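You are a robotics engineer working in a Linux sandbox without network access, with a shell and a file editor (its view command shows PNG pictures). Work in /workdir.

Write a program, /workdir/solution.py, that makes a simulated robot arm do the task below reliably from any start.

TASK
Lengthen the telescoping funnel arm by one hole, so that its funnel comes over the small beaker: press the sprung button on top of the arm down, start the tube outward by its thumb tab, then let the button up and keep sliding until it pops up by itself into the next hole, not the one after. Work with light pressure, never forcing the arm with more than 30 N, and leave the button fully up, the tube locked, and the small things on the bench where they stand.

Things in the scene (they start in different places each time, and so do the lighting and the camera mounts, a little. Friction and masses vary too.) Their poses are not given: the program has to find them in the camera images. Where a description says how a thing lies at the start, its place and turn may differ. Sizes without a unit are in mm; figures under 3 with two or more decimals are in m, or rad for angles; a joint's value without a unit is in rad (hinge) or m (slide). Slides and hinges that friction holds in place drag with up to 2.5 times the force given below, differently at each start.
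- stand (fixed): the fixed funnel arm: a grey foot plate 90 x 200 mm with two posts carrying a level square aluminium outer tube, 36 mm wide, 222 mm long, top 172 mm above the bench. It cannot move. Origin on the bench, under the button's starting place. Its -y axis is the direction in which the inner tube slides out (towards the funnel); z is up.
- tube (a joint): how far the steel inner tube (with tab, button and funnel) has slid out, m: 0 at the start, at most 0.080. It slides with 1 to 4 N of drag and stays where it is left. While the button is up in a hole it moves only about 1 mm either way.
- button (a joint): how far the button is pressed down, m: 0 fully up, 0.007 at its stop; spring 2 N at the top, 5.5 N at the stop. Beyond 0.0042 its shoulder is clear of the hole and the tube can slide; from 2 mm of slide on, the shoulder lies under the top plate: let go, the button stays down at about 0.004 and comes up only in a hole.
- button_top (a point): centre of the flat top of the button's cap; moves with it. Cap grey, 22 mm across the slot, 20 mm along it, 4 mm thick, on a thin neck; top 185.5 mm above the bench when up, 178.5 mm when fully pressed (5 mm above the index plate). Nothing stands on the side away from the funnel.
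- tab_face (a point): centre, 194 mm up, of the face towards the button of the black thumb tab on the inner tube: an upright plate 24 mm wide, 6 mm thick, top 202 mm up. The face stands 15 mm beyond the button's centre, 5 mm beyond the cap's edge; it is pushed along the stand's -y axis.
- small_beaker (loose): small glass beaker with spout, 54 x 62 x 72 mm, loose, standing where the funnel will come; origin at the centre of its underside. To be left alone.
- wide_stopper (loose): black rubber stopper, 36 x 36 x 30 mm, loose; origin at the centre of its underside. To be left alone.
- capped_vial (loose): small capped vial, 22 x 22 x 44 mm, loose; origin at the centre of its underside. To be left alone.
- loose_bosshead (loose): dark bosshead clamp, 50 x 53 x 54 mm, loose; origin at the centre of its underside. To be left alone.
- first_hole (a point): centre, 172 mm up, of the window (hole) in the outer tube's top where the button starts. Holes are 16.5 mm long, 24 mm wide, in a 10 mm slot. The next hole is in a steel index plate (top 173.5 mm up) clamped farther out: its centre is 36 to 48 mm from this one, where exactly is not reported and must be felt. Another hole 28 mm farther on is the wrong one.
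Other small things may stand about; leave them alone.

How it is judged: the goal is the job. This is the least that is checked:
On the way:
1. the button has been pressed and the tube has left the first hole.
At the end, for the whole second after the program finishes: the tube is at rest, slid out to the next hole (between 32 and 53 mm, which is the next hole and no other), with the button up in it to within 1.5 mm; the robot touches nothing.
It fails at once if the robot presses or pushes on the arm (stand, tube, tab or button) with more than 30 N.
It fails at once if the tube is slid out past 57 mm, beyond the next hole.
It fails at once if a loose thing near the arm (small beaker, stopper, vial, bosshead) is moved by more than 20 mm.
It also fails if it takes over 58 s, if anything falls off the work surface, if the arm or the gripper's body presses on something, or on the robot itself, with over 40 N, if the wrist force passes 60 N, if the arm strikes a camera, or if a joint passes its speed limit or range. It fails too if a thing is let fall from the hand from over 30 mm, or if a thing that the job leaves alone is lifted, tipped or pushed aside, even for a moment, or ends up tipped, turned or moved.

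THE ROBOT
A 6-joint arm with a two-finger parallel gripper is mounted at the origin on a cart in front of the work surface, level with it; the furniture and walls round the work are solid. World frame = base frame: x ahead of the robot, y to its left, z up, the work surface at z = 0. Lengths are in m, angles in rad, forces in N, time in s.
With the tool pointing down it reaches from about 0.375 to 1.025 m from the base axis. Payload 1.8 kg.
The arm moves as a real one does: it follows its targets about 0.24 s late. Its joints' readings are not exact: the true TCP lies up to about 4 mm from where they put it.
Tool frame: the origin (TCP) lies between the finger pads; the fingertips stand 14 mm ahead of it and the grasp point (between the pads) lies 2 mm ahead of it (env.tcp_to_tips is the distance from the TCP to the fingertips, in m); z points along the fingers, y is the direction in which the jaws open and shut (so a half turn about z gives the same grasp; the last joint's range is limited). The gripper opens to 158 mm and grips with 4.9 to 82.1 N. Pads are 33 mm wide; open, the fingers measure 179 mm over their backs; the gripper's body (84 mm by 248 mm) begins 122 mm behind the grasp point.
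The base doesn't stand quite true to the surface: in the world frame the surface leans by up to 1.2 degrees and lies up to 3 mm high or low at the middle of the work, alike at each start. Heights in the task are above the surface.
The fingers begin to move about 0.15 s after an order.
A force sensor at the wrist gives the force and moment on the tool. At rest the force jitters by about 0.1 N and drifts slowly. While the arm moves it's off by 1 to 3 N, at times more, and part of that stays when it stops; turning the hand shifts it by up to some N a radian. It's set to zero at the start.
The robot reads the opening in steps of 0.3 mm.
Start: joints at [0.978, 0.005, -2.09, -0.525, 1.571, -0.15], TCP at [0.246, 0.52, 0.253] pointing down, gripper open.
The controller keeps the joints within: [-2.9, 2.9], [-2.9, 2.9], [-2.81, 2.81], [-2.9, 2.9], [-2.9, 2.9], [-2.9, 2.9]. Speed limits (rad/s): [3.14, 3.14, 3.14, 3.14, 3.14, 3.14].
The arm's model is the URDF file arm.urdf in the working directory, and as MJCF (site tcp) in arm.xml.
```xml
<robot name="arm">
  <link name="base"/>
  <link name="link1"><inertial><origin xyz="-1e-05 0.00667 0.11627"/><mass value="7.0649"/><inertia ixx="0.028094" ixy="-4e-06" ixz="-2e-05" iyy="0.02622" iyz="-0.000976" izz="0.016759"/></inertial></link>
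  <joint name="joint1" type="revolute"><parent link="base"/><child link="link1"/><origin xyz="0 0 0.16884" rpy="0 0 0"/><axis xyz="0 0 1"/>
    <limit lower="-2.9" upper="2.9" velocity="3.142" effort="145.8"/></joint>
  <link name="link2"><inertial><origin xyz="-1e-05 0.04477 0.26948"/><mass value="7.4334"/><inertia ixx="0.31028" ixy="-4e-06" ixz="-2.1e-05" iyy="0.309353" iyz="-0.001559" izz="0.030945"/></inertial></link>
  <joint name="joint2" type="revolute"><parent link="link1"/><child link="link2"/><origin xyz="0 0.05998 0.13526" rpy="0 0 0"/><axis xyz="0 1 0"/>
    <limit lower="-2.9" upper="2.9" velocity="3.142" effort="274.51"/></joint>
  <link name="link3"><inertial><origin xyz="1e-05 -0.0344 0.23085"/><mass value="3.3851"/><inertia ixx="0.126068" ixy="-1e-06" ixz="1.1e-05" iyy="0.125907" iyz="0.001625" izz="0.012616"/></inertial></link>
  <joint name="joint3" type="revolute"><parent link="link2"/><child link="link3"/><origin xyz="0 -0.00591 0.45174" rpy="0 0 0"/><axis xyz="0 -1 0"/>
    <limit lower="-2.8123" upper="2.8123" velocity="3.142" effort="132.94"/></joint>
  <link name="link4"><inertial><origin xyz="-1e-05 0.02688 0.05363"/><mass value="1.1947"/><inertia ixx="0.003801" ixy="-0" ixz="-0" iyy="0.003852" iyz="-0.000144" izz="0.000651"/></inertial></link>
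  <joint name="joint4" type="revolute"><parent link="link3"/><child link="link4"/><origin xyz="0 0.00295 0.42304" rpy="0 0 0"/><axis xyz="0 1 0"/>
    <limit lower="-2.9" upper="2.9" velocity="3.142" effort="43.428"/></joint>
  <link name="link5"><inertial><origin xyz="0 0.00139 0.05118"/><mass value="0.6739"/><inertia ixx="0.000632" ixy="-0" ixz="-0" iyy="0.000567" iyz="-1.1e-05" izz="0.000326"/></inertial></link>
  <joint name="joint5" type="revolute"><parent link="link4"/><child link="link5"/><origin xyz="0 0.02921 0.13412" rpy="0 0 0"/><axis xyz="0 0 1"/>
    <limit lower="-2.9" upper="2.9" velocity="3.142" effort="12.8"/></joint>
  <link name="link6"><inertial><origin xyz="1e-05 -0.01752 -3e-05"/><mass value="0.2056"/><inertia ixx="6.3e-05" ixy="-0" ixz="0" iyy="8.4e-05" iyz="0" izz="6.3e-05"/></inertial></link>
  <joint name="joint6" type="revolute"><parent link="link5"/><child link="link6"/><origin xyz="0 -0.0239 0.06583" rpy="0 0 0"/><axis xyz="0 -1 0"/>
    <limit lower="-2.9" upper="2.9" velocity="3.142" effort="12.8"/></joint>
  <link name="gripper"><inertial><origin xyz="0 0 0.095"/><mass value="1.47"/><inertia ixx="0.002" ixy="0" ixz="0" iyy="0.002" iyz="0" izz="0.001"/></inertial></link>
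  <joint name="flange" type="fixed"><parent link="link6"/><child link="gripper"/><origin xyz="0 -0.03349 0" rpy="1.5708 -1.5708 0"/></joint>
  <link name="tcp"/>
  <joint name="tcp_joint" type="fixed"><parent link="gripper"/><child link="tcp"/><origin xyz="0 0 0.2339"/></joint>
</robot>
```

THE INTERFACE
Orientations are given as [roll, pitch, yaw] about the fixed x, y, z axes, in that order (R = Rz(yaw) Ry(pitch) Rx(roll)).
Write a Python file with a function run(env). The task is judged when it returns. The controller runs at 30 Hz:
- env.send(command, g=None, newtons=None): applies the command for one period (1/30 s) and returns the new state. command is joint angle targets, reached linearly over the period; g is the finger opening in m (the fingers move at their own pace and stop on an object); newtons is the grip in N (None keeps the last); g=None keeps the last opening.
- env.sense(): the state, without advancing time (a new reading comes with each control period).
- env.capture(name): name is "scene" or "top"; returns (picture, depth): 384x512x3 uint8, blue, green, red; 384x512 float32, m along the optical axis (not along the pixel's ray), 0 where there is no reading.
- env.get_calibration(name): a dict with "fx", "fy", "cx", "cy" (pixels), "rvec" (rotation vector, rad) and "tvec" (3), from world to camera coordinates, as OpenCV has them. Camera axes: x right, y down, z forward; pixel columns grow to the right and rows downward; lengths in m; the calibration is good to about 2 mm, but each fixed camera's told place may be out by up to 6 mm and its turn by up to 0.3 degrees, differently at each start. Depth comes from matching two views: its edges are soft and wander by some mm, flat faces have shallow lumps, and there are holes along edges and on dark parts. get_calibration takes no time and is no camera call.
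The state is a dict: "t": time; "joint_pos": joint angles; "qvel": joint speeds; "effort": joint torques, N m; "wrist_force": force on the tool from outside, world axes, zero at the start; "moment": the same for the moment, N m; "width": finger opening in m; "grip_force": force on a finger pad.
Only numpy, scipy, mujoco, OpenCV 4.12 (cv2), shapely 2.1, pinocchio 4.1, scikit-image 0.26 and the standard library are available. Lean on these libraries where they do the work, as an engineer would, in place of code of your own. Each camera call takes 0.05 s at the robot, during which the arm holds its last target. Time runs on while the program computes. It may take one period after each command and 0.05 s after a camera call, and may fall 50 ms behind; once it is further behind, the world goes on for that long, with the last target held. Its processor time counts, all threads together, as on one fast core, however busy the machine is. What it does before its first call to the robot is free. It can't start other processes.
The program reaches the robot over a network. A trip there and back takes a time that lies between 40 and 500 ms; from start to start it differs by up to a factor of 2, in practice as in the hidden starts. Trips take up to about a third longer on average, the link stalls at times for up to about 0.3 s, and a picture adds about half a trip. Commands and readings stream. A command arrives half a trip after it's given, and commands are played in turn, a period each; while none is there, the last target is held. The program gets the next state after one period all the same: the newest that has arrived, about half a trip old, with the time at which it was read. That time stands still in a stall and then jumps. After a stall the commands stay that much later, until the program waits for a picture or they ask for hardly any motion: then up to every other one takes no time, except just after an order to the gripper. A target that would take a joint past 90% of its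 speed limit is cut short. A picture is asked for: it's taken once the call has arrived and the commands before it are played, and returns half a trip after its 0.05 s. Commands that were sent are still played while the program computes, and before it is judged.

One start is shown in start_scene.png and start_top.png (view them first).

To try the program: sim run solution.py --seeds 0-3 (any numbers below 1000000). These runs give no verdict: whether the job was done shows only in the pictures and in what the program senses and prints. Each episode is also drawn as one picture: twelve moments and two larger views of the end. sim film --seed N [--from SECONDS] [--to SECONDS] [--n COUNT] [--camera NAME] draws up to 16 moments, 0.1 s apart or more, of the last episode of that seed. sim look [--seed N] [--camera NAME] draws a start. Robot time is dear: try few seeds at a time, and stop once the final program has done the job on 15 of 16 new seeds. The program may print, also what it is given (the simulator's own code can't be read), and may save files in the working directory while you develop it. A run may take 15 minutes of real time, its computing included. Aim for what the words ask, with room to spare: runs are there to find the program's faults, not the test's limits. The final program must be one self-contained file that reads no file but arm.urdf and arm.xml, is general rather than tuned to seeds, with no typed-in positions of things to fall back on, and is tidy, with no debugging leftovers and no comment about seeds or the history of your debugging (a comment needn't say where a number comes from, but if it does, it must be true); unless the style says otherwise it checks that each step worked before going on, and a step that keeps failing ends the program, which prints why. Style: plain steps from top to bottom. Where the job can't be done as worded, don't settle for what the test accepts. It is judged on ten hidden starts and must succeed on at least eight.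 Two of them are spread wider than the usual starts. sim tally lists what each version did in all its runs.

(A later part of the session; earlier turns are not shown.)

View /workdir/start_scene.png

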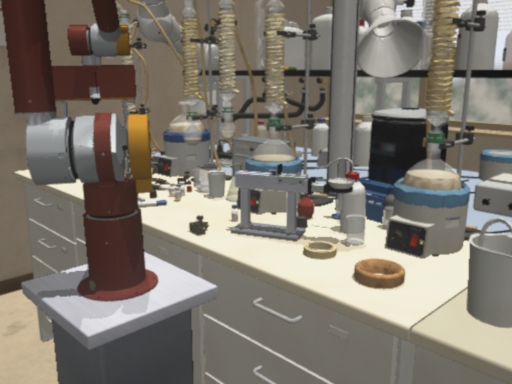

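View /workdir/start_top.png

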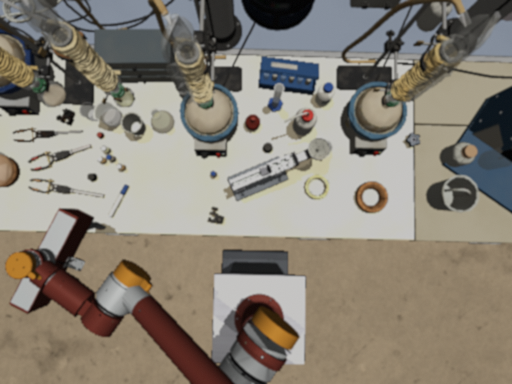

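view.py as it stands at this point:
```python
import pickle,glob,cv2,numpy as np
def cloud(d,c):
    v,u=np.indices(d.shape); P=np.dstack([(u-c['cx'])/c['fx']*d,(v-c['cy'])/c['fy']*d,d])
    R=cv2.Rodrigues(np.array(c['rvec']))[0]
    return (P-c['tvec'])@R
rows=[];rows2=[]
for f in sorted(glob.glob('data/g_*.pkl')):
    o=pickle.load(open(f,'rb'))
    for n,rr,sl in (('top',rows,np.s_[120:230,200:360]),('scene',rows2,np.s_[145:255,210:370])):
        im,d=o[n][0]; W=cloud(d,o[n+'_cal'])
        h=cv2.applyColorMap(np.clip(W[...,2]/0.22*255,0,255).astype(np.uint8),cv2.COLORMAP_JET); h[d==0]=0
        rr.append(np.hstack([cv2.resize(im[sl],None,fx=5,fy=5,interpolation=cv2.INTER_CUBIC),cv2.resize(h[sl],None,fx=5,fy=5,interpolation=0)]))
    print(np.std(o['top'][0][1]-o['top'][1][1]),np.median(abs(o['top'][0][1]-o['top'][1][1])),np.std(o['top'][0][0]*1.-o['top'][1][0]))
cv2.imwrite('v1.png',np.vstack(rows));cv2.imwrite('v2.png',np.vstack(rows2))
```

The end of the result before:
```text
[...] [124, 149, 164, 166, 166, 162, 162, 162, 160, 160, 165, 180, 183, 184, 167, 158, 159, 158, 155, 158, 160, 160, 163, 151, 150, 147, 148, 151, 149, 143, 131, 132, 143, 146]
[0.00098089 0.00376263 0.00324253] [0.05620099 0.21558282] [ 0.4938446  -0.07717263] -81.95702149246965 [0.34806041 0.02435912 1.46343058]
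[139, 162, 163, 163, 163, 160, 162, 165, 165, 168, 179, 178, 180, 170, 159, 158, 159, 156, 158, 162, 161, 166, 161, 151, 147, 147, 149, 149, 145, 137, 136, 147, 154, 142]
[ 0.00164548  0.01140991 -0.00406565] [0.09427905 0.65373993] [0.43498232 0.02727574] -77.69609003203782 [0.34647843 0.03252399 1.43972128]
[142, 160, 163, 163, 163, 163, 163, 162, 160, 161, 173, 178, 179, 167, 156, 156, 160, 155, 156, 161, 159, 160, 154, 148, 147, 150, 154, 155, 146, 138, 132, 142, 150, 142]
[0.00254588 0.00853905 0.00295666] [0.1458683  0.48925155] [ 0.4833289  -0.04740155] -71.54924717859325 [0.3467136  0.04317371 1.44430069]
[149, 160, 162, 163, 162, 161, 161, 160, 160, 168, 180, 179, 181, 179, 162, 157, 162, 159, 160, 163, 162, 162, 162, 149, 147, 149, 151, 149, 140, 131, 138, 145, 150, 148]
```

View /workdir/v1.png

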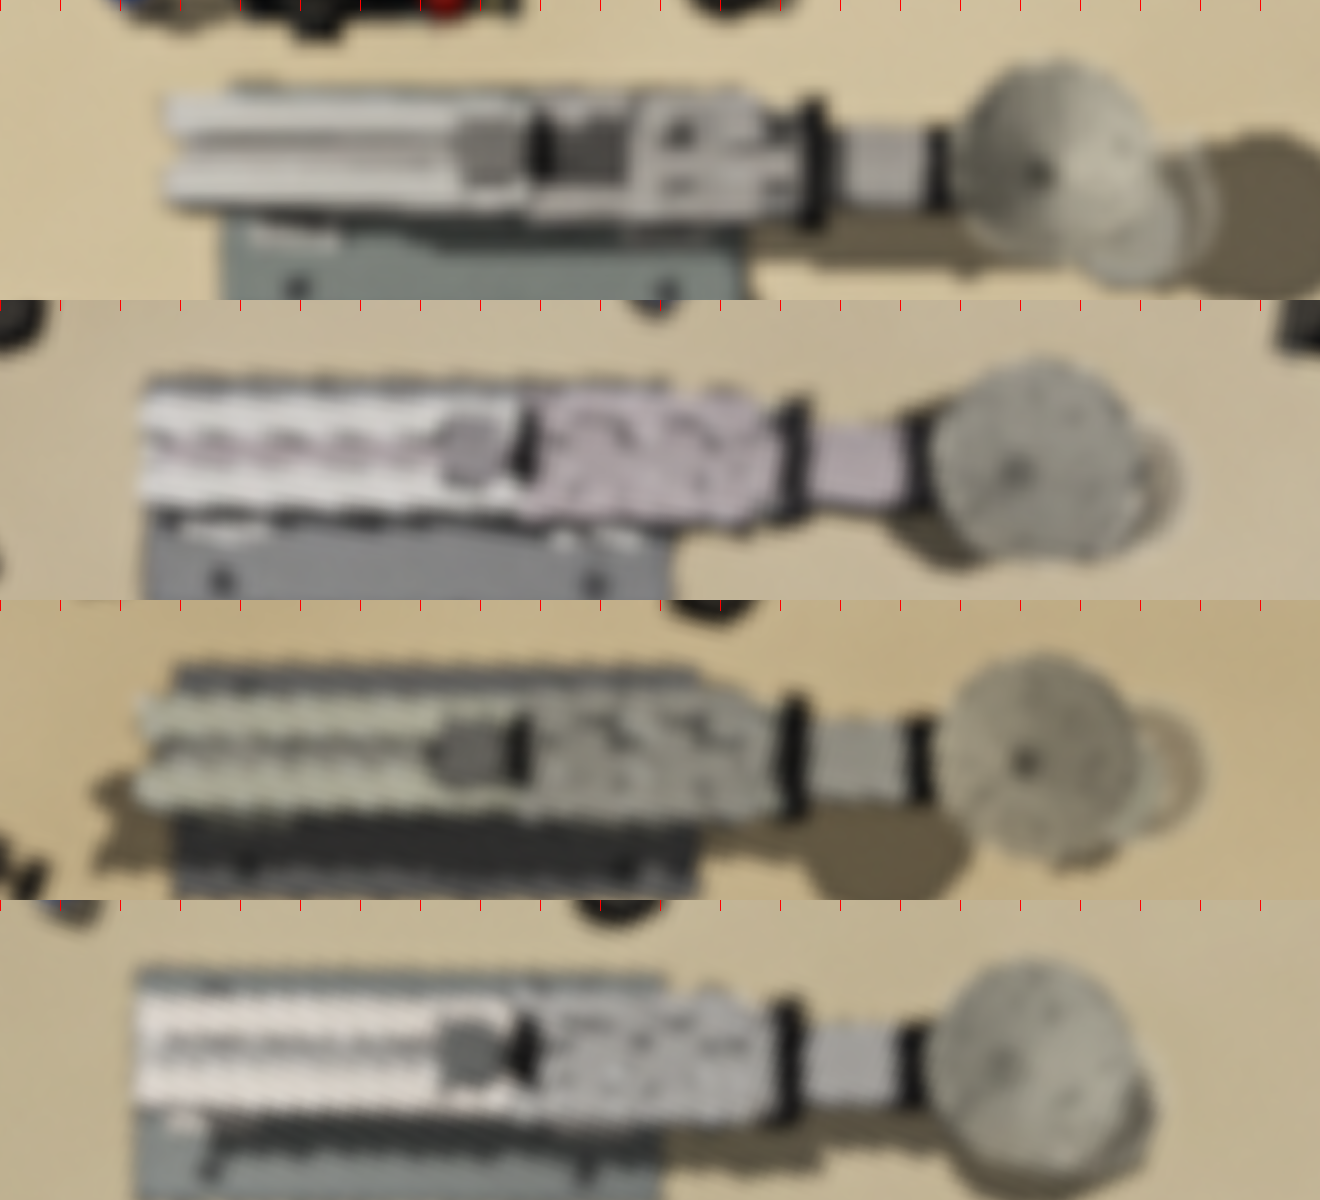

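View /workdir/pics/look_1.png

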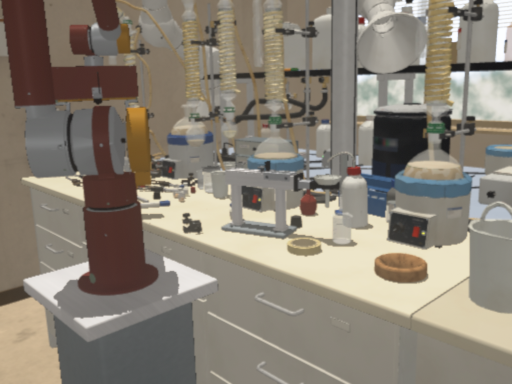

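```bash
cd /workdir; cat > base.py <<'E'
import cv2
import mujoco
import numpy as np
from scipy import ndimage
from scipy.spatial.transform import Rotation

DT = 1 / 30
TUBE_TOP = 0.172
TAB_TOP = 0.202

class Failure(Exception):
    pass

class View:
    """Several pictures from the top camera, averaged."""

    def __init__(self, env, count):
        c = env.get_calibration("top")
        self.K = np.array([[c["fx"], 0, c["cx"]], [0, c["fy"], c["cy"]], [0, 0, 1]])
        self.R = Rotation.from_rotvec(np.ravel(c["rvec"])).as_matrix()
        self.t = np.ravel(c["tvec"])
        pictures, depths = zip(*(env.capture("top") for _ in range(count)))
        self.grey = np.mean(pictures, axis=(0, 3)).astype(np.float32)
        self.depth = (np.sum(depths, 0) / np.maximum(np.count_nonzero(depths, 0), 1)).astype(np.float32)

    def cloud(self):
        v, u = np.nonzero(self.depth)
        rays = np.c_[u, v, np.ones(len(u))] @ np.linalg.inv(self.K).T
        return (rays * self.depth[v, u, None] - self.t) @ self.R

    def patch(self, centre, axis, height, along, across):
        """Brightness on a level grid: rows go across the axis, columns along it."""
        side = np.array([-axis[1], axis[0]])
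        xy = centre + along[None, :, None] * axis + across[:, None, None] * side
        p = (np.dstack([xy, np.full(xy.shape[:2], height)]) @ self.R.T + self.t) @ self.K.T
        u, v = (p[..., :2] / p[..., 2:]).astype(np.float32).transpose(2, 0, 1).copy()
        return cv2.remap(self.grey, u, v, cv2.INTER_LINEAR, borderMode=cv2.BORDER_REPLICATE)


def find_outer_tube(view):
    """A point on the outer tube's centre line and the line's direction (either way round)."""
    points = view.cloud()
    points = points[(points[:, 0] > 0.25) & (np.hypot(points[:, 0], points[:, 1]) < 0.95)]
    design = np.c_[points[:, :2], np.ones(len(points))]
    plane = np.zeros(3)
    for tolerance in (0.03, 0.015, 0.008):
        bench = abs(points[:, 2] - design @ plane) < tolerance
        plane = np.linalg.lstsq(design[bench], points[bench, 2], rcond=None)[0]
    height = points[:, 2] - design @ plane
    level = abs(height - TUBE_TOP) < 0.03
    raised = height > 0.10
    cell, size = 0.004, 500
    best = (-np.inf,)
    for angle in np.radians(np.arange(0, 180, 3)):
        turn = np.array([[np.cos(angle), np.sin(angle)], [-np.sin(angle), np.cos(angle)]])
        maps = []
        for chosen in (level, raised):
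            i, j = (points[chosen, :2] @ turn.T / cell + size / 2).astype(int).T
            grid = np.zeros((size, size), np.float32)
            grid[i, j] = 1
            maps.append(cv2.blur(grid, (7, 65)))
        score = maps[0] - np.roll(maps[1], 11, 1) - np.roll(maps[1], -11, 1)
        peak = np.unravel_index(score.argmax(), score.shape)
        if score[peak] > best[0]:
            best = score[peak], (np.add(peak, 0.5) - size / 2) * cell @ turn, turn[0]
    score, centre, axis = best
    if score < 0.5:
        raise Failure("no long, narrow, free-standing tube in the top view")
    top = points[level, :2]
    for _ in range(3):
        side = np.array([-axis[1], axis[0]])
        near = top[(abs((top - centre) @ axis) < 0.15) & (abs((top - centre) @ side) < 0.03)]
        centre = near.mean(0)
        axis = np.linalg.svd(near - centre, full_matrices=False)[2][0]
    print('score',score)
    return centre, axis


def darkness(patch):
    """1 on black plastic, 0 on anything at least half as bright as the metal round it."""
    return np.clip(1 - patch / (0.5 * np.median(patch)), 0, 1)


def find_tab(view):
    centre, axis = find_outer_tube(view)
    along, across = np.arange(-200, 201) / 1000, np.arange(-8, 9) / 1000
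    best = (-np.inf,)
    for direction in (axis, -axis):
        profile = view.patch(centre, direction, TUBE_TOP, along, across).mean(0)
        bars = (ndimage.grey_closing(profile, 25) - profile) / np.median(profile)
        bars = ndimage.maximum_filter1d(bars, 9) + bars
        score = np.minimum.reduce([bars[:-131], bars[90:-41], bars[131:]])
        if score.max() > best[0]:
            best = score.max(), centre + along[score.argmax()] * direction, direction
    score, tab, axis = best
    print('bars',score)
    if score < 0.5:
        raise Failure("the tab, the collar and the funnel's clamp were not seen on the tube")
    return locate_bar(view, tab, axis, TAB_TOP - 0.005), axis


def locate_bar(view, guess, axis, height):
    along, across = np.arange(-12, 13) / 1000, np.arange(-17, 18) / 1000
    side = np.array([-axis[1], axis[0]])
    for _ in range(2):
        patch = view.patch(guess, axis, height, along, across)
        weight = np.maximum(0.65 * patch.min() + 0.35 * np.median(patch) - patch, 0)
        guess = guess + (weight.sum(0) @ along * axis + weight.sum(1) @ across * side) / weight.sum()
    return guess
E
cat > tp.py <<'E'
import pickle,glob,time,sys
from base import *
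class E:
    def __init__(s,o): s.o=o; s.i=0
    def get_calibration(s,n): return s.o[n+'_cal']
    def capture(s,n): s.i+=1; return s.o[n][s.i-1]
rows=[]
for f in sorted(glob.glob('data/g_*.pkl')):
    v=View(E(pickle.load(open(f,'rb'))),3); t=time.process_time(); tab,a=find_tab(v); print(tab,np.degrees(np.arctan2(a[1],a[0])),time.process_time()-t)
    r=v.patch(tab,a,.197,np.arange(-150,220,1/3)/1000,np.arange(-40,40,1/3)/1000).astype(np.uint8)
    r[120,::4]=255; r[::4,450]=255; rows.append(r)
cv2.imwrite('v1.png',np.vstack(rows))
E
python tp.py
cat base.py > ex1.py; cat >> ex1.py <<'E'
import pickle,time
M=mujoco.MjModel.from_xml_path('arm.xml'); D=mujoco.MjData(M)
def fk(q):
    D.qpos[:]=q; mujoco.mj_kinematics(M,D); mujoco.mj_comPos(M,D)
    return D.site_xpos[0].copy(), D.site_xmat[0].reshape(3,3).copy()
def ik(p,R,q):
    q=q.copy(); J=np.zeros((6,6))
    for _ in range(4):
        p0,R0=fk(q); mujoco.mj_jacSite(M,D,J[:3],J[3:],0)
        q+=np.linalg.solve(J,np.r_[p-p0,Rotation.from_matrix(R@R0.T).as_rotvec()])
    return q
def run(env):
    v=View(env,2); tab,a=find_tab(v)
    q=env.sense()['joint_pos'].copy(); p,R=fk(q); print(p,R)
    a3=np.r_[a,0]; B=np.array([a3,[-a[1],a[0],0],[0,0,1]]).T
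    y=a3*np.sign(R[:,1]@a3); z=np.array([0,0,-1.]); Rt=np.array([np.cross(y,z),y,z]).T
    O=np.r_[tab-.018*a,.014]
    log=[]; pics=[]; S=dict(q=q,p=p,R=R,s=env.sense())
    def send(p,R,g=None,n=None):
        S['q']=ik(p,R,S['q']); S['p']=p; S['R']=R; s=S['s']=env.send(S['q'],g,n)
        log.append(np.r_[s['t'],(p-O)@B*1000,(fk(s['joint_pos'])[0]-O)@B*1000,s['wrist_force']@B,s['moment']@B,s['width']*1000,S['q'],s['joint_pos'],s['effort']])
    def move(x,T,g=None,n=None,R1=Rt):
        p0,R0=S['p'],S['R']; p1=O+B@x; w=Rotation.from_matrix(R1@R0.T).as_rotvec(); N=int(T*30)
        for i in range(1,N+1):
            u=i/N; u=u**3*(10-15*u+6*u*u); send(p0+(p1-p0)*u,Rotation.from_rotvec(w*u).as_matrix()@R0,g,n)
    def hold(T):
        for i in range(int(T*30)): send(S['p'],S['R'])
    def cur(): return (S['p']-O)@B
    def probe(d,v,dist,F):
        d=B@d; f0=S['s']['wrist_force'].copy()
        for i in range(int(dist/v*30)):
            send(S['p']+d*v/30,Rt)
            if (f0-S['s']['wrist_force'])@d>F: break
    move(cur()+[0,0,.05],.8,0.,40.,R)
    move([-.06,0,.26],3); move([-.06,0,.21],1); hold(1)
    pics.append((env.capture('scene'),env.capture('top')))
    move([-.06,0,.183],1); hold(1)
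    probe([0,0,-1],.002,.02,4); hold(1.5)
    move(cur()+[0,0,.02],1); 
    move([-.01,0,cur()[2]],1.5); hold(1)
    probe([1,0,0],.002,.03,5); hold(1.5)
    move(cur()-[.005,0,0],.7); hold(1)
    probe([0,0,-1],.002,.02,8); hold(1.5)
    pics.append((env.capture('scene'),env.capture('top')))
    move(cur()+[0,0,.05],1.5); hold(1)
    pickle.dump((np.array(log),pics),open('data/ex1.pkl','wb'))
E
```

View /workdir/v1.png

```text
score 0.8725275
bars 0.5104549
[0.49085934 0.11159039] -91.94477582134637 0.6591024910000001
score 0.9142857
bars 1.030033
[ 0.4837403 -0.0317516] -81.74628065589944 0.6322307540000001
score 0.9032967
bars 0.86809003
[0.42228944 0.07278564] -77.86029140389392 0.6249297660000002
score 0.9252747
bars 0.8079739
[ 0.46564195 -0.00361018] -71.45051158413393 0.6661852630000005
```

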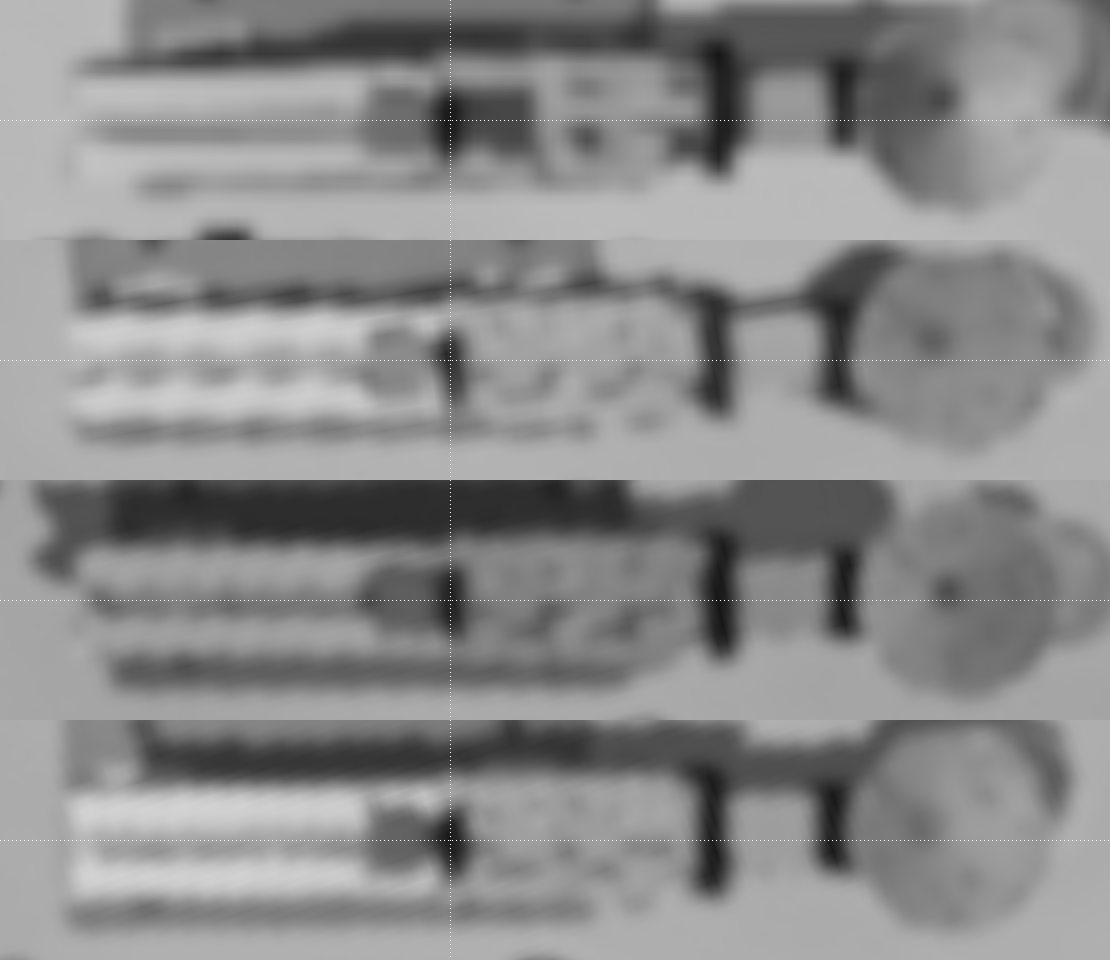

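```bash
cd /workdir; sim run ex1.py --seeds 1; cat > plot.py <<'E'
import numpy as np,cv2
def plot(t,panels,name,W=1600,H=230):
    ims=[]
    for title,ys,lim in panels:
        im=np.full((H,W,3),255,np.uint8)
        lo,hi=lim or (min(y.min() for y in ys),max(y.max() for y in ys))
        st=[s for s in (.01,.02,.05,.1,.2,.5,1,2,5,10,20,50,100,200) if (hi-lo)/s<12][0]
        Y=lambda y:(H-5-(y-lo)/(hi-lo)*(H-10)); X=lambda x:40+(x-t[0])/(t[-1]-t[0])*(W-45)
        for g in np.arange(np.ceil(lo/st)*st,hi,st):
            cv2.line(im,(40,int(Y(g))),(W,int(Y(g))),(220,)*3); cv2.putText(im,'%g'%round(g,3),(0,int(Y(g))+4),0,.4,(0,0,0))
        for g in np.arange(np.ceil(t[0]),t[-1]):
            cv2.line(im,(int(X(g)),0),(int(X(g)),H),(220,)*3); cv2.putText(im,'%d'%g,(int(X(g)),H-2),0,.35,(0,0,0))
        for y,c in zip(ys,[(0,0,255),(0,150,0),(255,0,0),(0,0,0)]):
            cv2.polylines(im,[np.c_[X(t),np.clip(Y(y),-5,H+5)].astype(np.int32)],False,c,1,cv2.LINE_AA)
        cv2.putText(im,title,(50,14),0,.5,(0,0,0)); im[-1]=0; ims.append(im)
    cv2.imwrite(name,np.vstack(ims))
E
python - <<'E'
import pickle,numpy as np,cv2
from plot import plot
L,p=pickle.load(open('data/ex1.pkl','rb'))
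plot(L[:,0],[('s',[L[:,1],L[:,4]],(-65,20)),('l',[L[:,2],L[:,5]],(-8,8)),('z',[L[:,3],L[:,6]],(160,200)),('F',list(L[:,7:10].T),None),('M',list(L[:,10:13].T),None),('w',[L[:,13]],(-1,5))],'v1.png')
cv2.imwrite('v2.png',np.hstack([cv2.resize(x[0][0][80:240,220:380],None,fx=5,fy=5,interpolation=2) for x in p]))
np.set_printoptions(precision=4,suppress=True,linewidth=200)
print((L[::40,20:26]-L[::40,14:20]))
E
```

View /workdir/v1.png

View /workdir/v2.png

```text
seed 1: ran (49.9 s)
  peaks (forces smoothed over 0.04 s; joint_speed as a share of its limit): {'wrist_N': 24.55, 'joint_speed': 0.17}
  printed:
    score 0.8791209
    bars 0.8686509
    [0.24255595 0.51406877 0.24585315] [[ 0.4283243   0.90358011 -0.0090159 ]
     [ 0.90348815 -0.42841176 -0.01313457]
     [-0.01573066 -0.0025199  -0.99987309]]
seed 1 drawn, picture: /workdir/pics/film_5_1.png
1 run
[[-0.      0.0001 -0.0002 -0.     -0.     -0.    ]
 [ 0.0306  0.0286  0.0268 -0.0003  0.0001 -0.0149]
 [ 0.2333  0.0774  0.0672 -0.0103  0.0011 -0.0061]
 [ 0.0069 -0.0085  0.0083  0.015  -0.      0.0005]
 [-0.     -0.0009  0.0011  0.0014  0.0001  0.    ]
 [-0.     -0.0289  0.0231  0.0523  0.0001  0.    ]
 [ 0.     -0.001   0.0007  0.0017 -0.0003 -0.    ]
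 [-0.     -0.0019  0.0014  0.0032 -0.0003 -0.    ]
 [ 0.     -0.0019  0.0013  0.0032  0.0001  0.    ]
 [-0.     -0.002   0.0013  0.0033  0.0001 -0.    ]
 [ 0.0004 -0.0025  0.0011  0.0026 -0.0004 -0.0004]
 [-0.0001  0.0306 -0.0252 -0.0488  0.     -0.    ]
 [ 0.0507  0.0036  0.0062 -0.0017  0.0001  0.0509]
 [ 0.0002 -0.      0.      0.      0.0001  0.0002]
 [ 0.0021  0.0002  0.     -0.0001  0.0002  0.0021]
 [ 0.0021 -0.0003  0.     -0.0001  0.0001  0.002 ]
 [ 0.0021 -0.0003  0.0002  0.0007 -0.0002  0.0021]
 [ 0.002  -0.0003  0.0001  0.0008 -0.0003  0.0021]
 [ 0.002  -0.0003 -0.0006  0.0007 -0.0002  0.0021]
 [ 0.0021  0.0003 -0.0006 -0.0004  0.0002  0.0021]
 [ 0.002   0.0001  0.0002 -0.0004  0.0001  0.0021]
 [ 0.0021 -0.0001  0.     -0.0002  0.0002  0.002 ]
 [ 0.0021 -0.0003 -0.0001 -0.0001  0.0002  0.0021]
 [ 0.0021  0.0001 -0.0003  0.     -0.      0.0021]
 [ 0.0024 -0.0001 -0.0002  0.0009  0.0029  0.002 ]
 [ 0.0011 -0.0003 -0.0002  0.0012  0.0045  0.0003]
 [-0.0064  0.0006  0.0002  0.0002 -0.0012 -0.0023]
 [ 0.0002 -0.0028  0.0032  0.0049 -0.0001 -0.    ]
 [ 0.0002 -0.0018  0.0014  0.0032 -0.0001 -0.    ]
 [ 0.0003 -0.0019  0.0015  0.0033  0.0003 -0.0001]
 [ 0.0003 -0.0022  0.0017  0.0036  0.0003  0.0003]
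 [ 0.0002 -0.0022  0.0017  0.0037  0.0002  0.0004]
 [ 0.0004 -0.0022  0.0016  0.0024 -0.      0.0001]
 [ 0.0005 -0.0014  0.0011  0.0005 -0.0001  0.0001]
 [ 0.0002  0.0174 -0.0198 -0.0373 -0.0001 -0.    ]]
```

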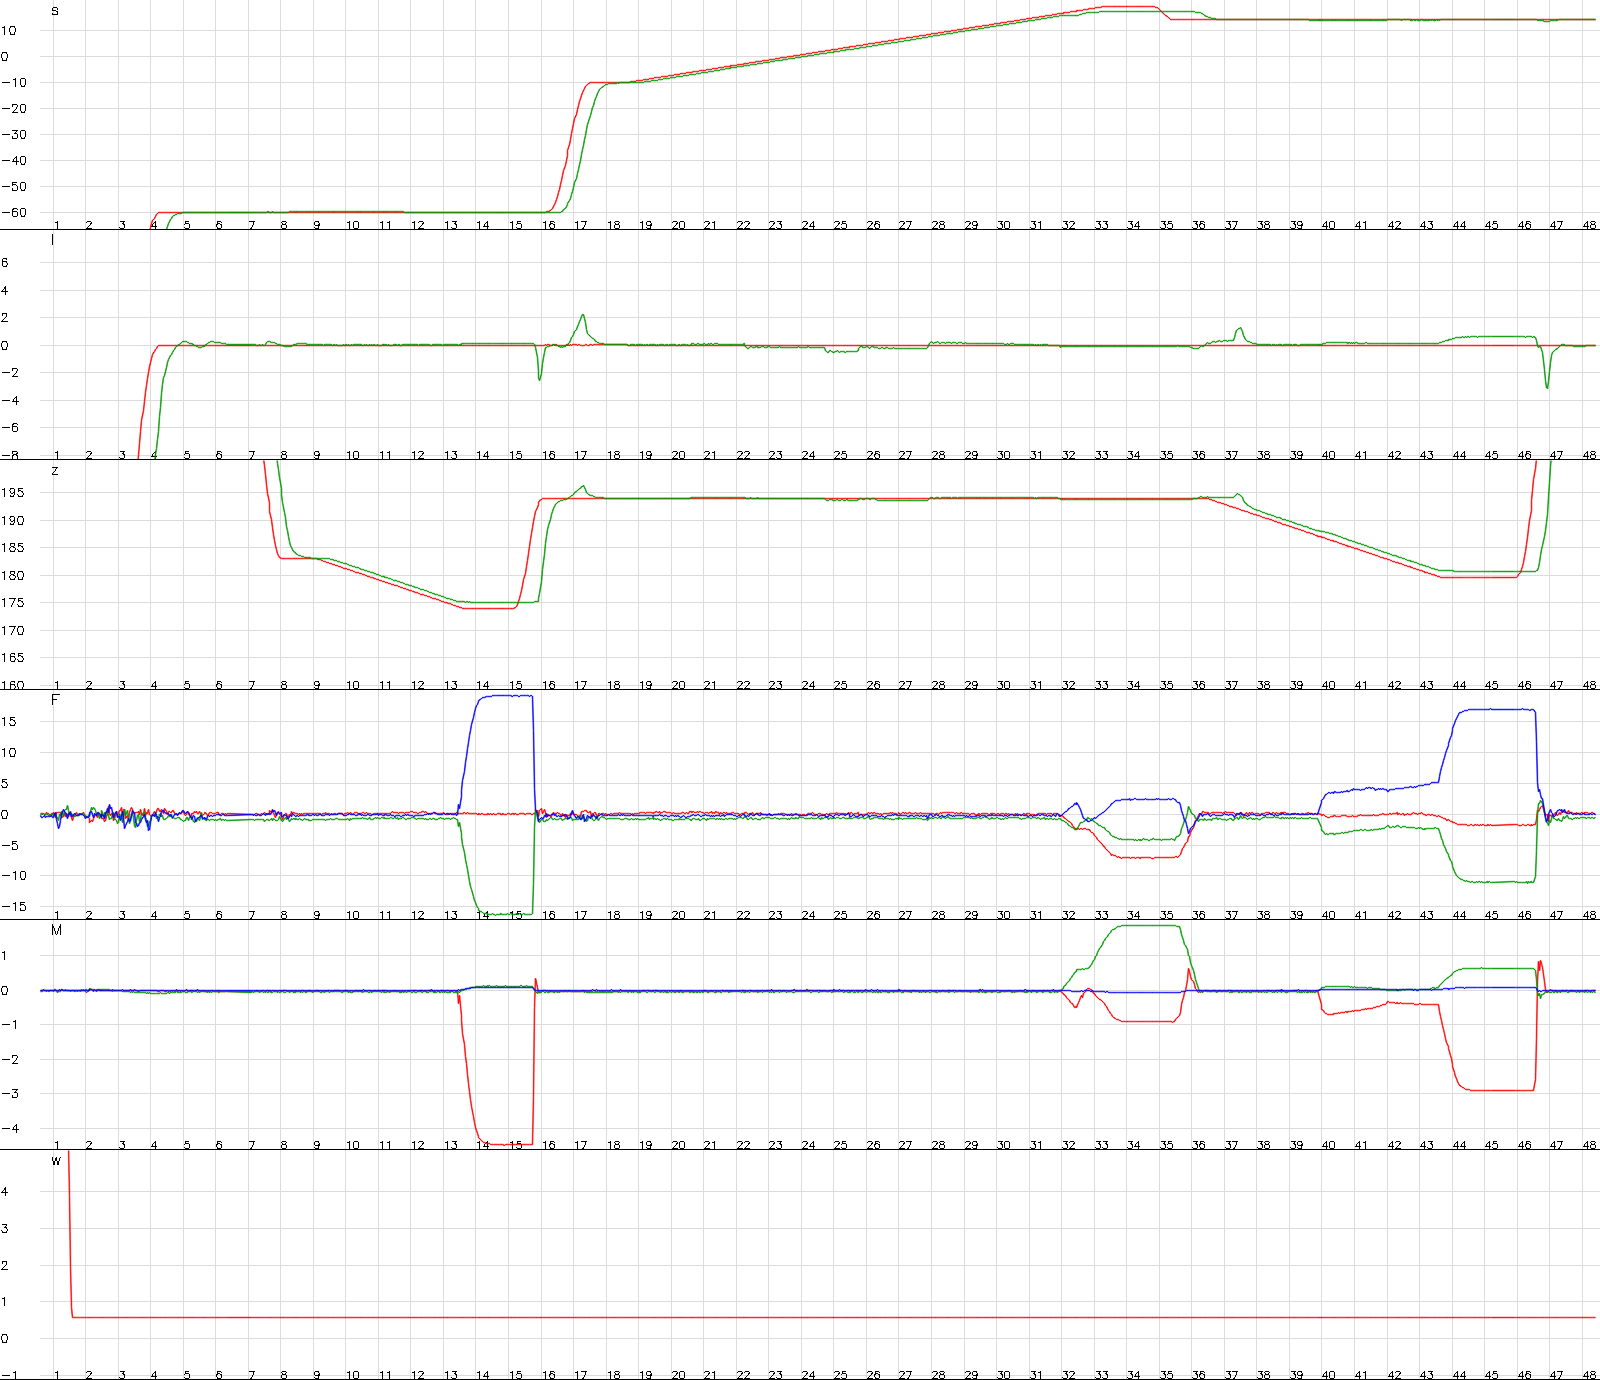

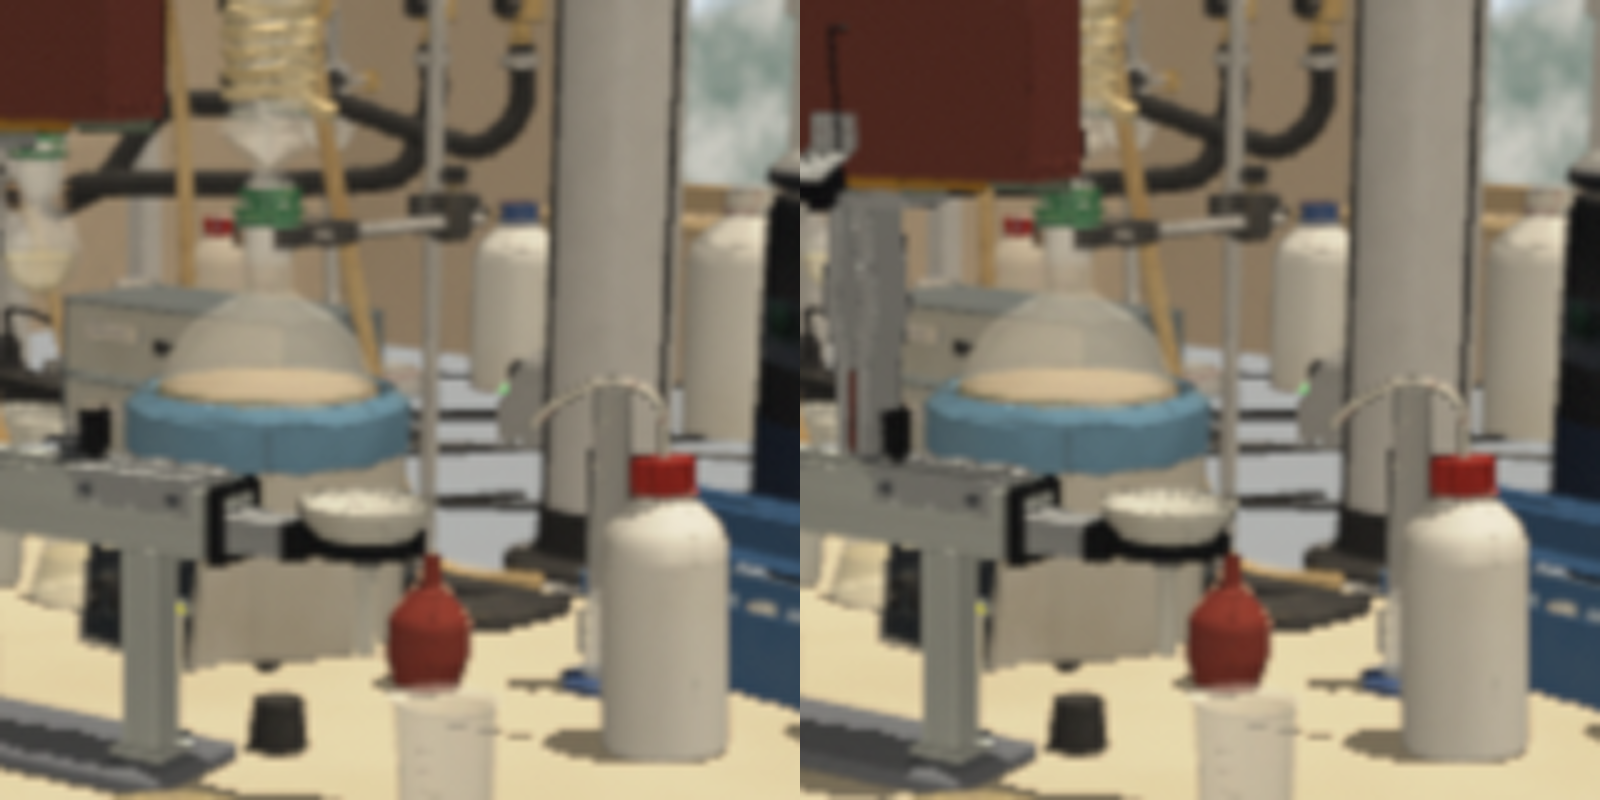

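View /workdir/pics/film_5_1.png

```bash
cd /workdir; sim film --seed 1 --from 44 --to 45 --n 1 --camera x; python - <<'E'
import pickle,numpy as np,cv2
np.set_printoptions(precision=2,suppress=True,linewidth=200)
L,p=pickle.load(open('data/ex1.pkl','rb'))
for a,b in((13.1,14.3),(31.7,34),(39.5,44.2)):
    print(L[(L[:,0]>a)&(L[:,0]<b)][::3,:13])
d=np.diff(L[:,0]); print(np.unique(d.round(3),return_counts=True))
E
```

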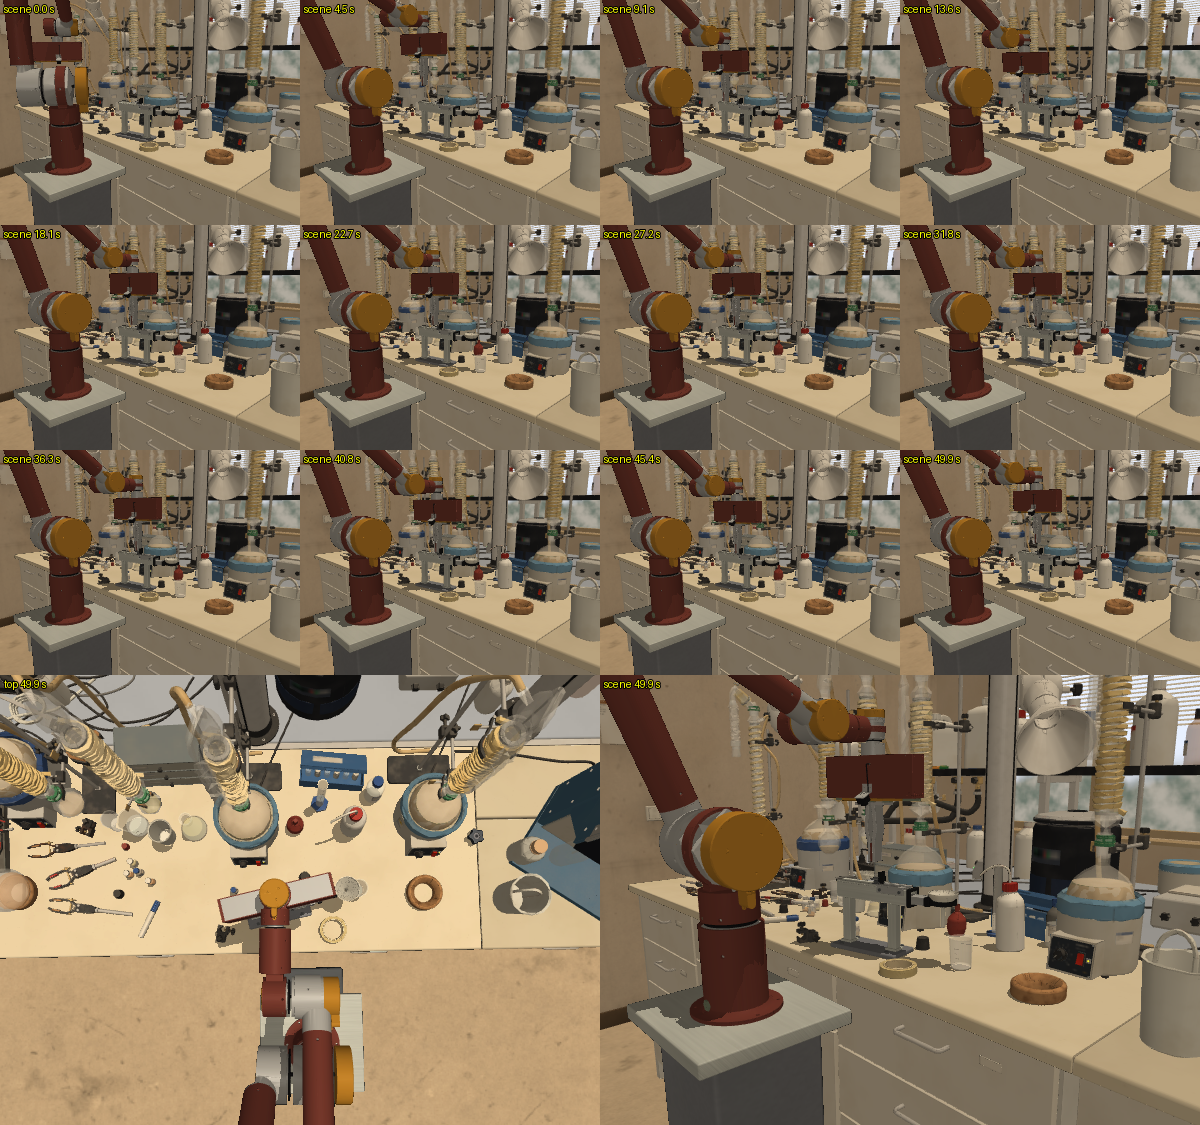

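```text
[[ 13.11 -60.    -0.   174.93 -60.03   0.01 175.81  -0.04  -0.79   0.04  -0.02  -0.05   0.  ]
 [ 13.21 -60.    -0.   174.73 -60.04   0.   175.61   0.13  -0.8    0.14  -0.04  -0.06  -0.  ]
 [ 13.31 -60.    -0.   174.53 -60.04   0.01 175.42   0.06  -0.62  -0.05  -0.01  -0.06  -0.01]
 [ 13.41 -60.    -0.   174.33 -60.03   0.01 175.21   0.23  -0.82  -0.15  -0.02  -0.06   0.  ]
 [ 13.5  -60.    -0.   174.13 -60.03   0.05 175.11   0.08  -1.31   0.88  -0.17  -0.06   0.  ]
 [ 13.6  -60.    -0.   173.93 -60.03   0.08 175.1    0.12  -4.91   5.5   -1.24  -0.01   0.03]
 [ 13.7  -60.    -0.   173.93 -60.04   0.1  175.1    0.12  -8.13   9.25  -2.14   0.03   0.04]
 [ 13.81 -60.    -0.   173.93 -60.04   0.11 175.09   0.14 -10.84  12.64  -2.94   0.07   0.06]
 [ 13.91 -60.    -0.   173.93 -60.03   0.1  175.06   0.13 -13.3   15.71  -3.64   0.08   0.07]
 [ 14.01 -60.    -0.   173.93 -60.02   0.12 175.06   0.06 -14.84  17.49  -4.08   0.1    0.08]
 [ 14.09 -60.    -0.   173.93 -60.02   0.11 175.05   0.06 -15.55  18.39  -4.27   0.1    0.08]
 [ 14.21 -60.    -0.   173.93 -60.04   0.1  175.04   0.03 -15.95  18.86  -4.39   0.11   0.08]]
[[ 31.71  16.2   -0.   193.93  15.36  -0.05 194.02  -0.02  -0.82  -0.29  -0.02  -0.05  -0.  ]
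 [ 31.81  16.4   -0.   193.93  15.59  -0.04 194.04   0.03  -0.86  -0.33  -0.02  -0.04  -0.  ]
 [ 31.91  16.6   -0.   193.93  15.74  -0.03 193.95  -0.14  -0.63  -0.13  -0.01  -0.04  -0.01]
 [ 32.01  16.8   -0.   193.93  15.85  -0.13 193.72  -0.29  -0.97  -0.19  -0.06   0.02  -0.  ]
 [ 32.11  17.    -0.   193.93  15.87  -0.12 193.71  -0.71  -1.28   0.39  -0.16   0.14  -0.01]
 [ 32.21  17.2   -0.   193.93  15.88  -0.11 193.69  -1.17  -1.76   0.83  -0.27   0.26  -0.01]
 [ 32.3   17.4   -0.   193.93  15.89  -0.1  193.69  -1.58  -2.12   1.22  -0.38   0.38  -0.03]
 [ 32.41  17.6   -0.   193.93  15.9   -0.11 193.66  -2.28  -2.51   1.7   -0.49   0.52  -0.04]
 [ 32.51  17.8   -0.   193.93  16.07  -0.1  193.68  -2.35  -1.96   1.35  -0.35   0.6   -0.03]
 [ 32.6   18.    -0.   193.93  16.43  -0.11 193.68  -2.25  -1.37   0.22  -0.16   0.6   -0.01]
 [ 32.71  18.2   -0.   193.93  16.81  -0.12 193.67  -2.33  -1.12  -0.76  -0.05   0.61  -0.02]
 [ 32.81  18.4   -0.   193.93  17.08  -0.13 193.68  -2.5   -0.5   -1.21   0.06   0.63  -0.02]
 [ 32.91  18.6   -0.   193.93  17.17  -0.13 193.68  -2.92  -0.74  -1.03   0.01   0.74  -0.03]
 [ 33.    18.8   -0.   193.93  17.22  -0.12 193.69  -3.43  -1.23  -0.63  -0.09   0.89  -0.03]
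 [ 33.11  19.    -0.   193.93  17.26  -0.11 193.69  -4.03  -1.55  -0.36  -0.2    1.08  -0.03]
 [ 33.19  19.2   -0.   193.93  17.32  -0.12 193.68  -4.64  -1.81  -0.09  -0.27   1.23  -0.04]
 [ 33.31  19.33  -0.   193.93  17.38  -0.09 193.7   -5.3   -2.22   0.45  -0.39   1.45  -0.04]
 [ 33.4   19.33  -0.   193.93  17.41  -0.1  193.7   -5.86  -2.81   0.83  -0.52   1.56  -0.05]
 [ 33.51  19.33  -0.   193.93  17.43  -0.11 193.66  -6.3   -3.25   1.45  -0.66   1.68  -0.07]
 [ 33.6   19.33  -0.   193.93  17.48  -0.1  193.68  -6.66  -3.7    1.83  -0.78   1.77  -0.07]
 [ 33.71  19.33  -0.   193.93  17.47  -0.09 193.69  -7.01  -3.89   2.12  -0.85   1.84  -0.07]
 [ 33.81  19.33  -0.   193.93  17.49  -0.1  193.69  -6.95  -3.99   2.24  -0.89   1.85  -0.07]
 [ 33.9   19.33  -0.   193.93  17.49  -0.11 193.67  -7.07  -4.11   2.37  -0.91   1.87  -0.06]]
[[ 39.52  14.33  -0.   187.8   14.26   0.02 188.73   0.03  -0.73  -0.1   -0.02  -0.06  -0.01]
 [ 39.63  14.33  -0.   187.6   14.13   0.03 188.49   0.12  -0.53  -0.03  -0.03  -0.05  -0.01]
 [ 39.73  14.33  -0.   187.4   14.15   0.02 188.29  -0.13  -0.67  -0.04  -0.03  -0.05   0.  ]
 [ 39.84  14.33  -0.   187.2   14.15   0.02 188.06  -0.03  -0.76  -0.06  -0.02  -0.05  -0.  ]
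 [ 39.85  14.33  -0.   187.    14.16   0.04 188.07   0.04  -0.79  -0.13  -0.02  -0.05   0.  ]
 [ 40.04  14.33  -0.   186.8   14.14   0.11 187.88  -0.05  -2.82   2.52  -0.59   0.08   0.01]
 [ 40.13  14.33  -0.   186.6   14.17   0.16 187.79  -0.43  -3.12   3.11  -0.67   0.1    0.02]
 [ 40.23  14.33  -0.   186.4   14.14   0.17 187.61  -0.61  -3.12   3.43  -0.7    0.11   0.02]
 [ 40.34  14.33  -0.   186.2   14.16   0.16 187.39  -0.38  -3.14   3.44  -0.69   0.12   0.01]
 [ 40.44  14.33  -0.   186.    14.15   0.16 187.17  -0.46  -3.17   3.51  -0.67   0.1    0.02]
 [ 40.53  14.33  -0.   185.8   14.16   0.15 186.98  -0.46  -3.16   3.55  -0.66   0.1    0.02]
 [ 40.64  14.33  -0.   185.6   14.17   0.15 186.75  -0.28  -2.92   3.49  -0.64   0.09   0.02]
 [ 40.73  14.33  -0.   185.4   14.15   0.16 186.57  -0.21  -2.95   3.6   -0.63   0.1    0.02]
 [ 40.84  14.33  -0.   185.2   14.16   0.16 186.36  -0.44  -2.87   3.71  -0.61   0.1    0.02]
 [ 40.93  14.33  -0.   185.    14.16   0.15 186.15  -0.25  -2.89   3.8   -0.6    0.09   0.01]
 [ 41.04  14.33  -0.   184.8   14.15   0.16 185.96  -0.37  -2.72   4.01  -0.6    0.09   0.02]
 [ 41.14  14.33  -0.   184.6   14.15   0.13 185.72  -0.3   -2.7    3.99  -0.58   0.09   0.02]
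 [ 41.23  14.33  -0.   184.4   14.15   0.14 185.55  -0.16  -2.6    3.92  -0.56   0.08   0.02]
 [ 41.34  14.33  -0.   184.2   14.17   0.15 185.35  -0.17  -2.43   4.09  -0.54   0.07   0.02]
 [ 41.42  14.33  -0.   184.    14.17   0.12 185.15  -0.16  -2.59   4.28  -0.54   0.07   0.02]
 [ 41.54  14.33  -0.   183.8   14.18   0.14 184.93  -0.16  -2.64   4.28  -0.52   0.06   0.01]
 [ 41.64  14.33  -0.   183.6   14.17   0.11 184.7   -0.21  -2.5    3.85  -0.49   0.05   0.02]
 [ 41.73  14.33  -0.   183.4   14.18   0.11 184.52  -0.23  -2.53   4.13  -0.47   0.05   0.01]
 [ 41.84  14.33  -0.   183.2   14.17   0.11 184.31  -0.03  -2.31   3.95  -0.44   0.03   0.02]
 [ 41.94  14.33  -0.   183.    14.2    0.1  184.1   -0.15  -2.15   3.91  -0.41   0.01   0.01]
 [ 42.03  14.33  -0.   182.8   14.23   0.11 183.91  -0.03  -1.8    3.69  -0.34   0.     0.01]
 [ 42.14  14.33  -0.   182.6   14.23   0.1  183.69   0.01  -2.16   4.01  -0.36  -0.01   0.01]
 [ 42.24  14.33  -0.   182.4   14.22   0.1  183.5    0.03  -2.09   3.98  -0.36   0.     0.01]
 [ 42.33  14.33  -0.   182.2   14.21   0.08 183.31  -0.    -1.9    4.12  -0.37   0.01   0.01]
 [ 42.44  14.33  -0.   182.    14.19   0.08 183.09   0.    -2.19   4.2   -0.38  -0.     0.01]
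 [ 42.54  14.33  -0.   181.8   14.23   0.11 182.93  -0.18  -2.04   4.33  -0.37   0.     0.01]
 [ 42.64  14.33  -0.   181.6   14.21   0.11 182.72   0.02  -2.11   4.26  -0.38   0.01   0.01]
 [ 42.73  14.33  -0.   181.4   14.19   0.11 182.54  -0.14  -2.19   4.46  -0.39   0.01   0.01]
 [ 42.84  14.33  -0.   181.2   14.2    0.1  182.32   0.1   -2.12   4.41  -0.4    0.01   0.01]
 [ 42.94  14.33  -0.   181.    14.2    0.13 182.15  -0.01  -2.28   4.47  -0.4    0.02   0.  ]
 [ 43.04  14.33  -0.   180.8   14.19   0.11 181.92   0.11  -2.21   4.67  -0.39   0.03   0.01]
 [ 43.14  14.33  -0.   180.6   14.2    0.1  181.71  -0.04  -2.33   4.72  -0.4    0.02   0.01]
 [ 43.23  14.33  -0.   180.4   14.19   0.11 181.54  -0.1   -2.35   4.76  -0.41   0.03   0.01]
 [ 43.34  14.33  -0.   180.2   14.2    0.11 181.33  -0.18  -2.36   4.92  -0.4    0.05   0.01]
 [ 43.43  14.33  -0.   180.    14.19   0.11 181.15  -0.17  -2.35   5.05  -0.4    0.07   0.01]
 [ 43.54  14.33  -0.   179.8   14.2    0.11 180.93  -0.32  -2.37   5.05  -0.41   0.08   0.02]
 [ 43.64  14.33  -0.   179.6   14.21   0.15 180.82  -0.42  -3.33   6.96  -0.75   0.15   0.02]
 [ 43.74  14.33  -0.   179.47  14.23   0.26 180.83  -0.71  -4.88   8.65  -1.14   0.25   0.04]
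 [ 43.84  14.33  -0.   179.47  14.24   0.34 180.8   -1.03  -6.08  10.32  -1.52   0.33   0.05]
 [ 43.94  14.33  -0.   179.47  14.25   0.4  180.76  -1.12  -7.46  12.39  -1.89   0.41   0.05]
 [ 44.02  14.33  -0.   179.47  14.26   0.48 180.75  -1.38  -8.49  13.83  -2.21   0.49   0.05]
 [ 44.13  14.33  -0.   179.47  14.27   0.54 180.71  -1.57  -9.89  15.39  -2.56   0.56   0.06]]
(array([0.  , 0.01, 0.02, 0.03, 0.03, 0.04, 0.05, 0.12, 0.72, 0.74]), array([  2,   1,  32, 300, 725, 295,  34,   1,   1,   1]))
refused: cameras: scene, top
```

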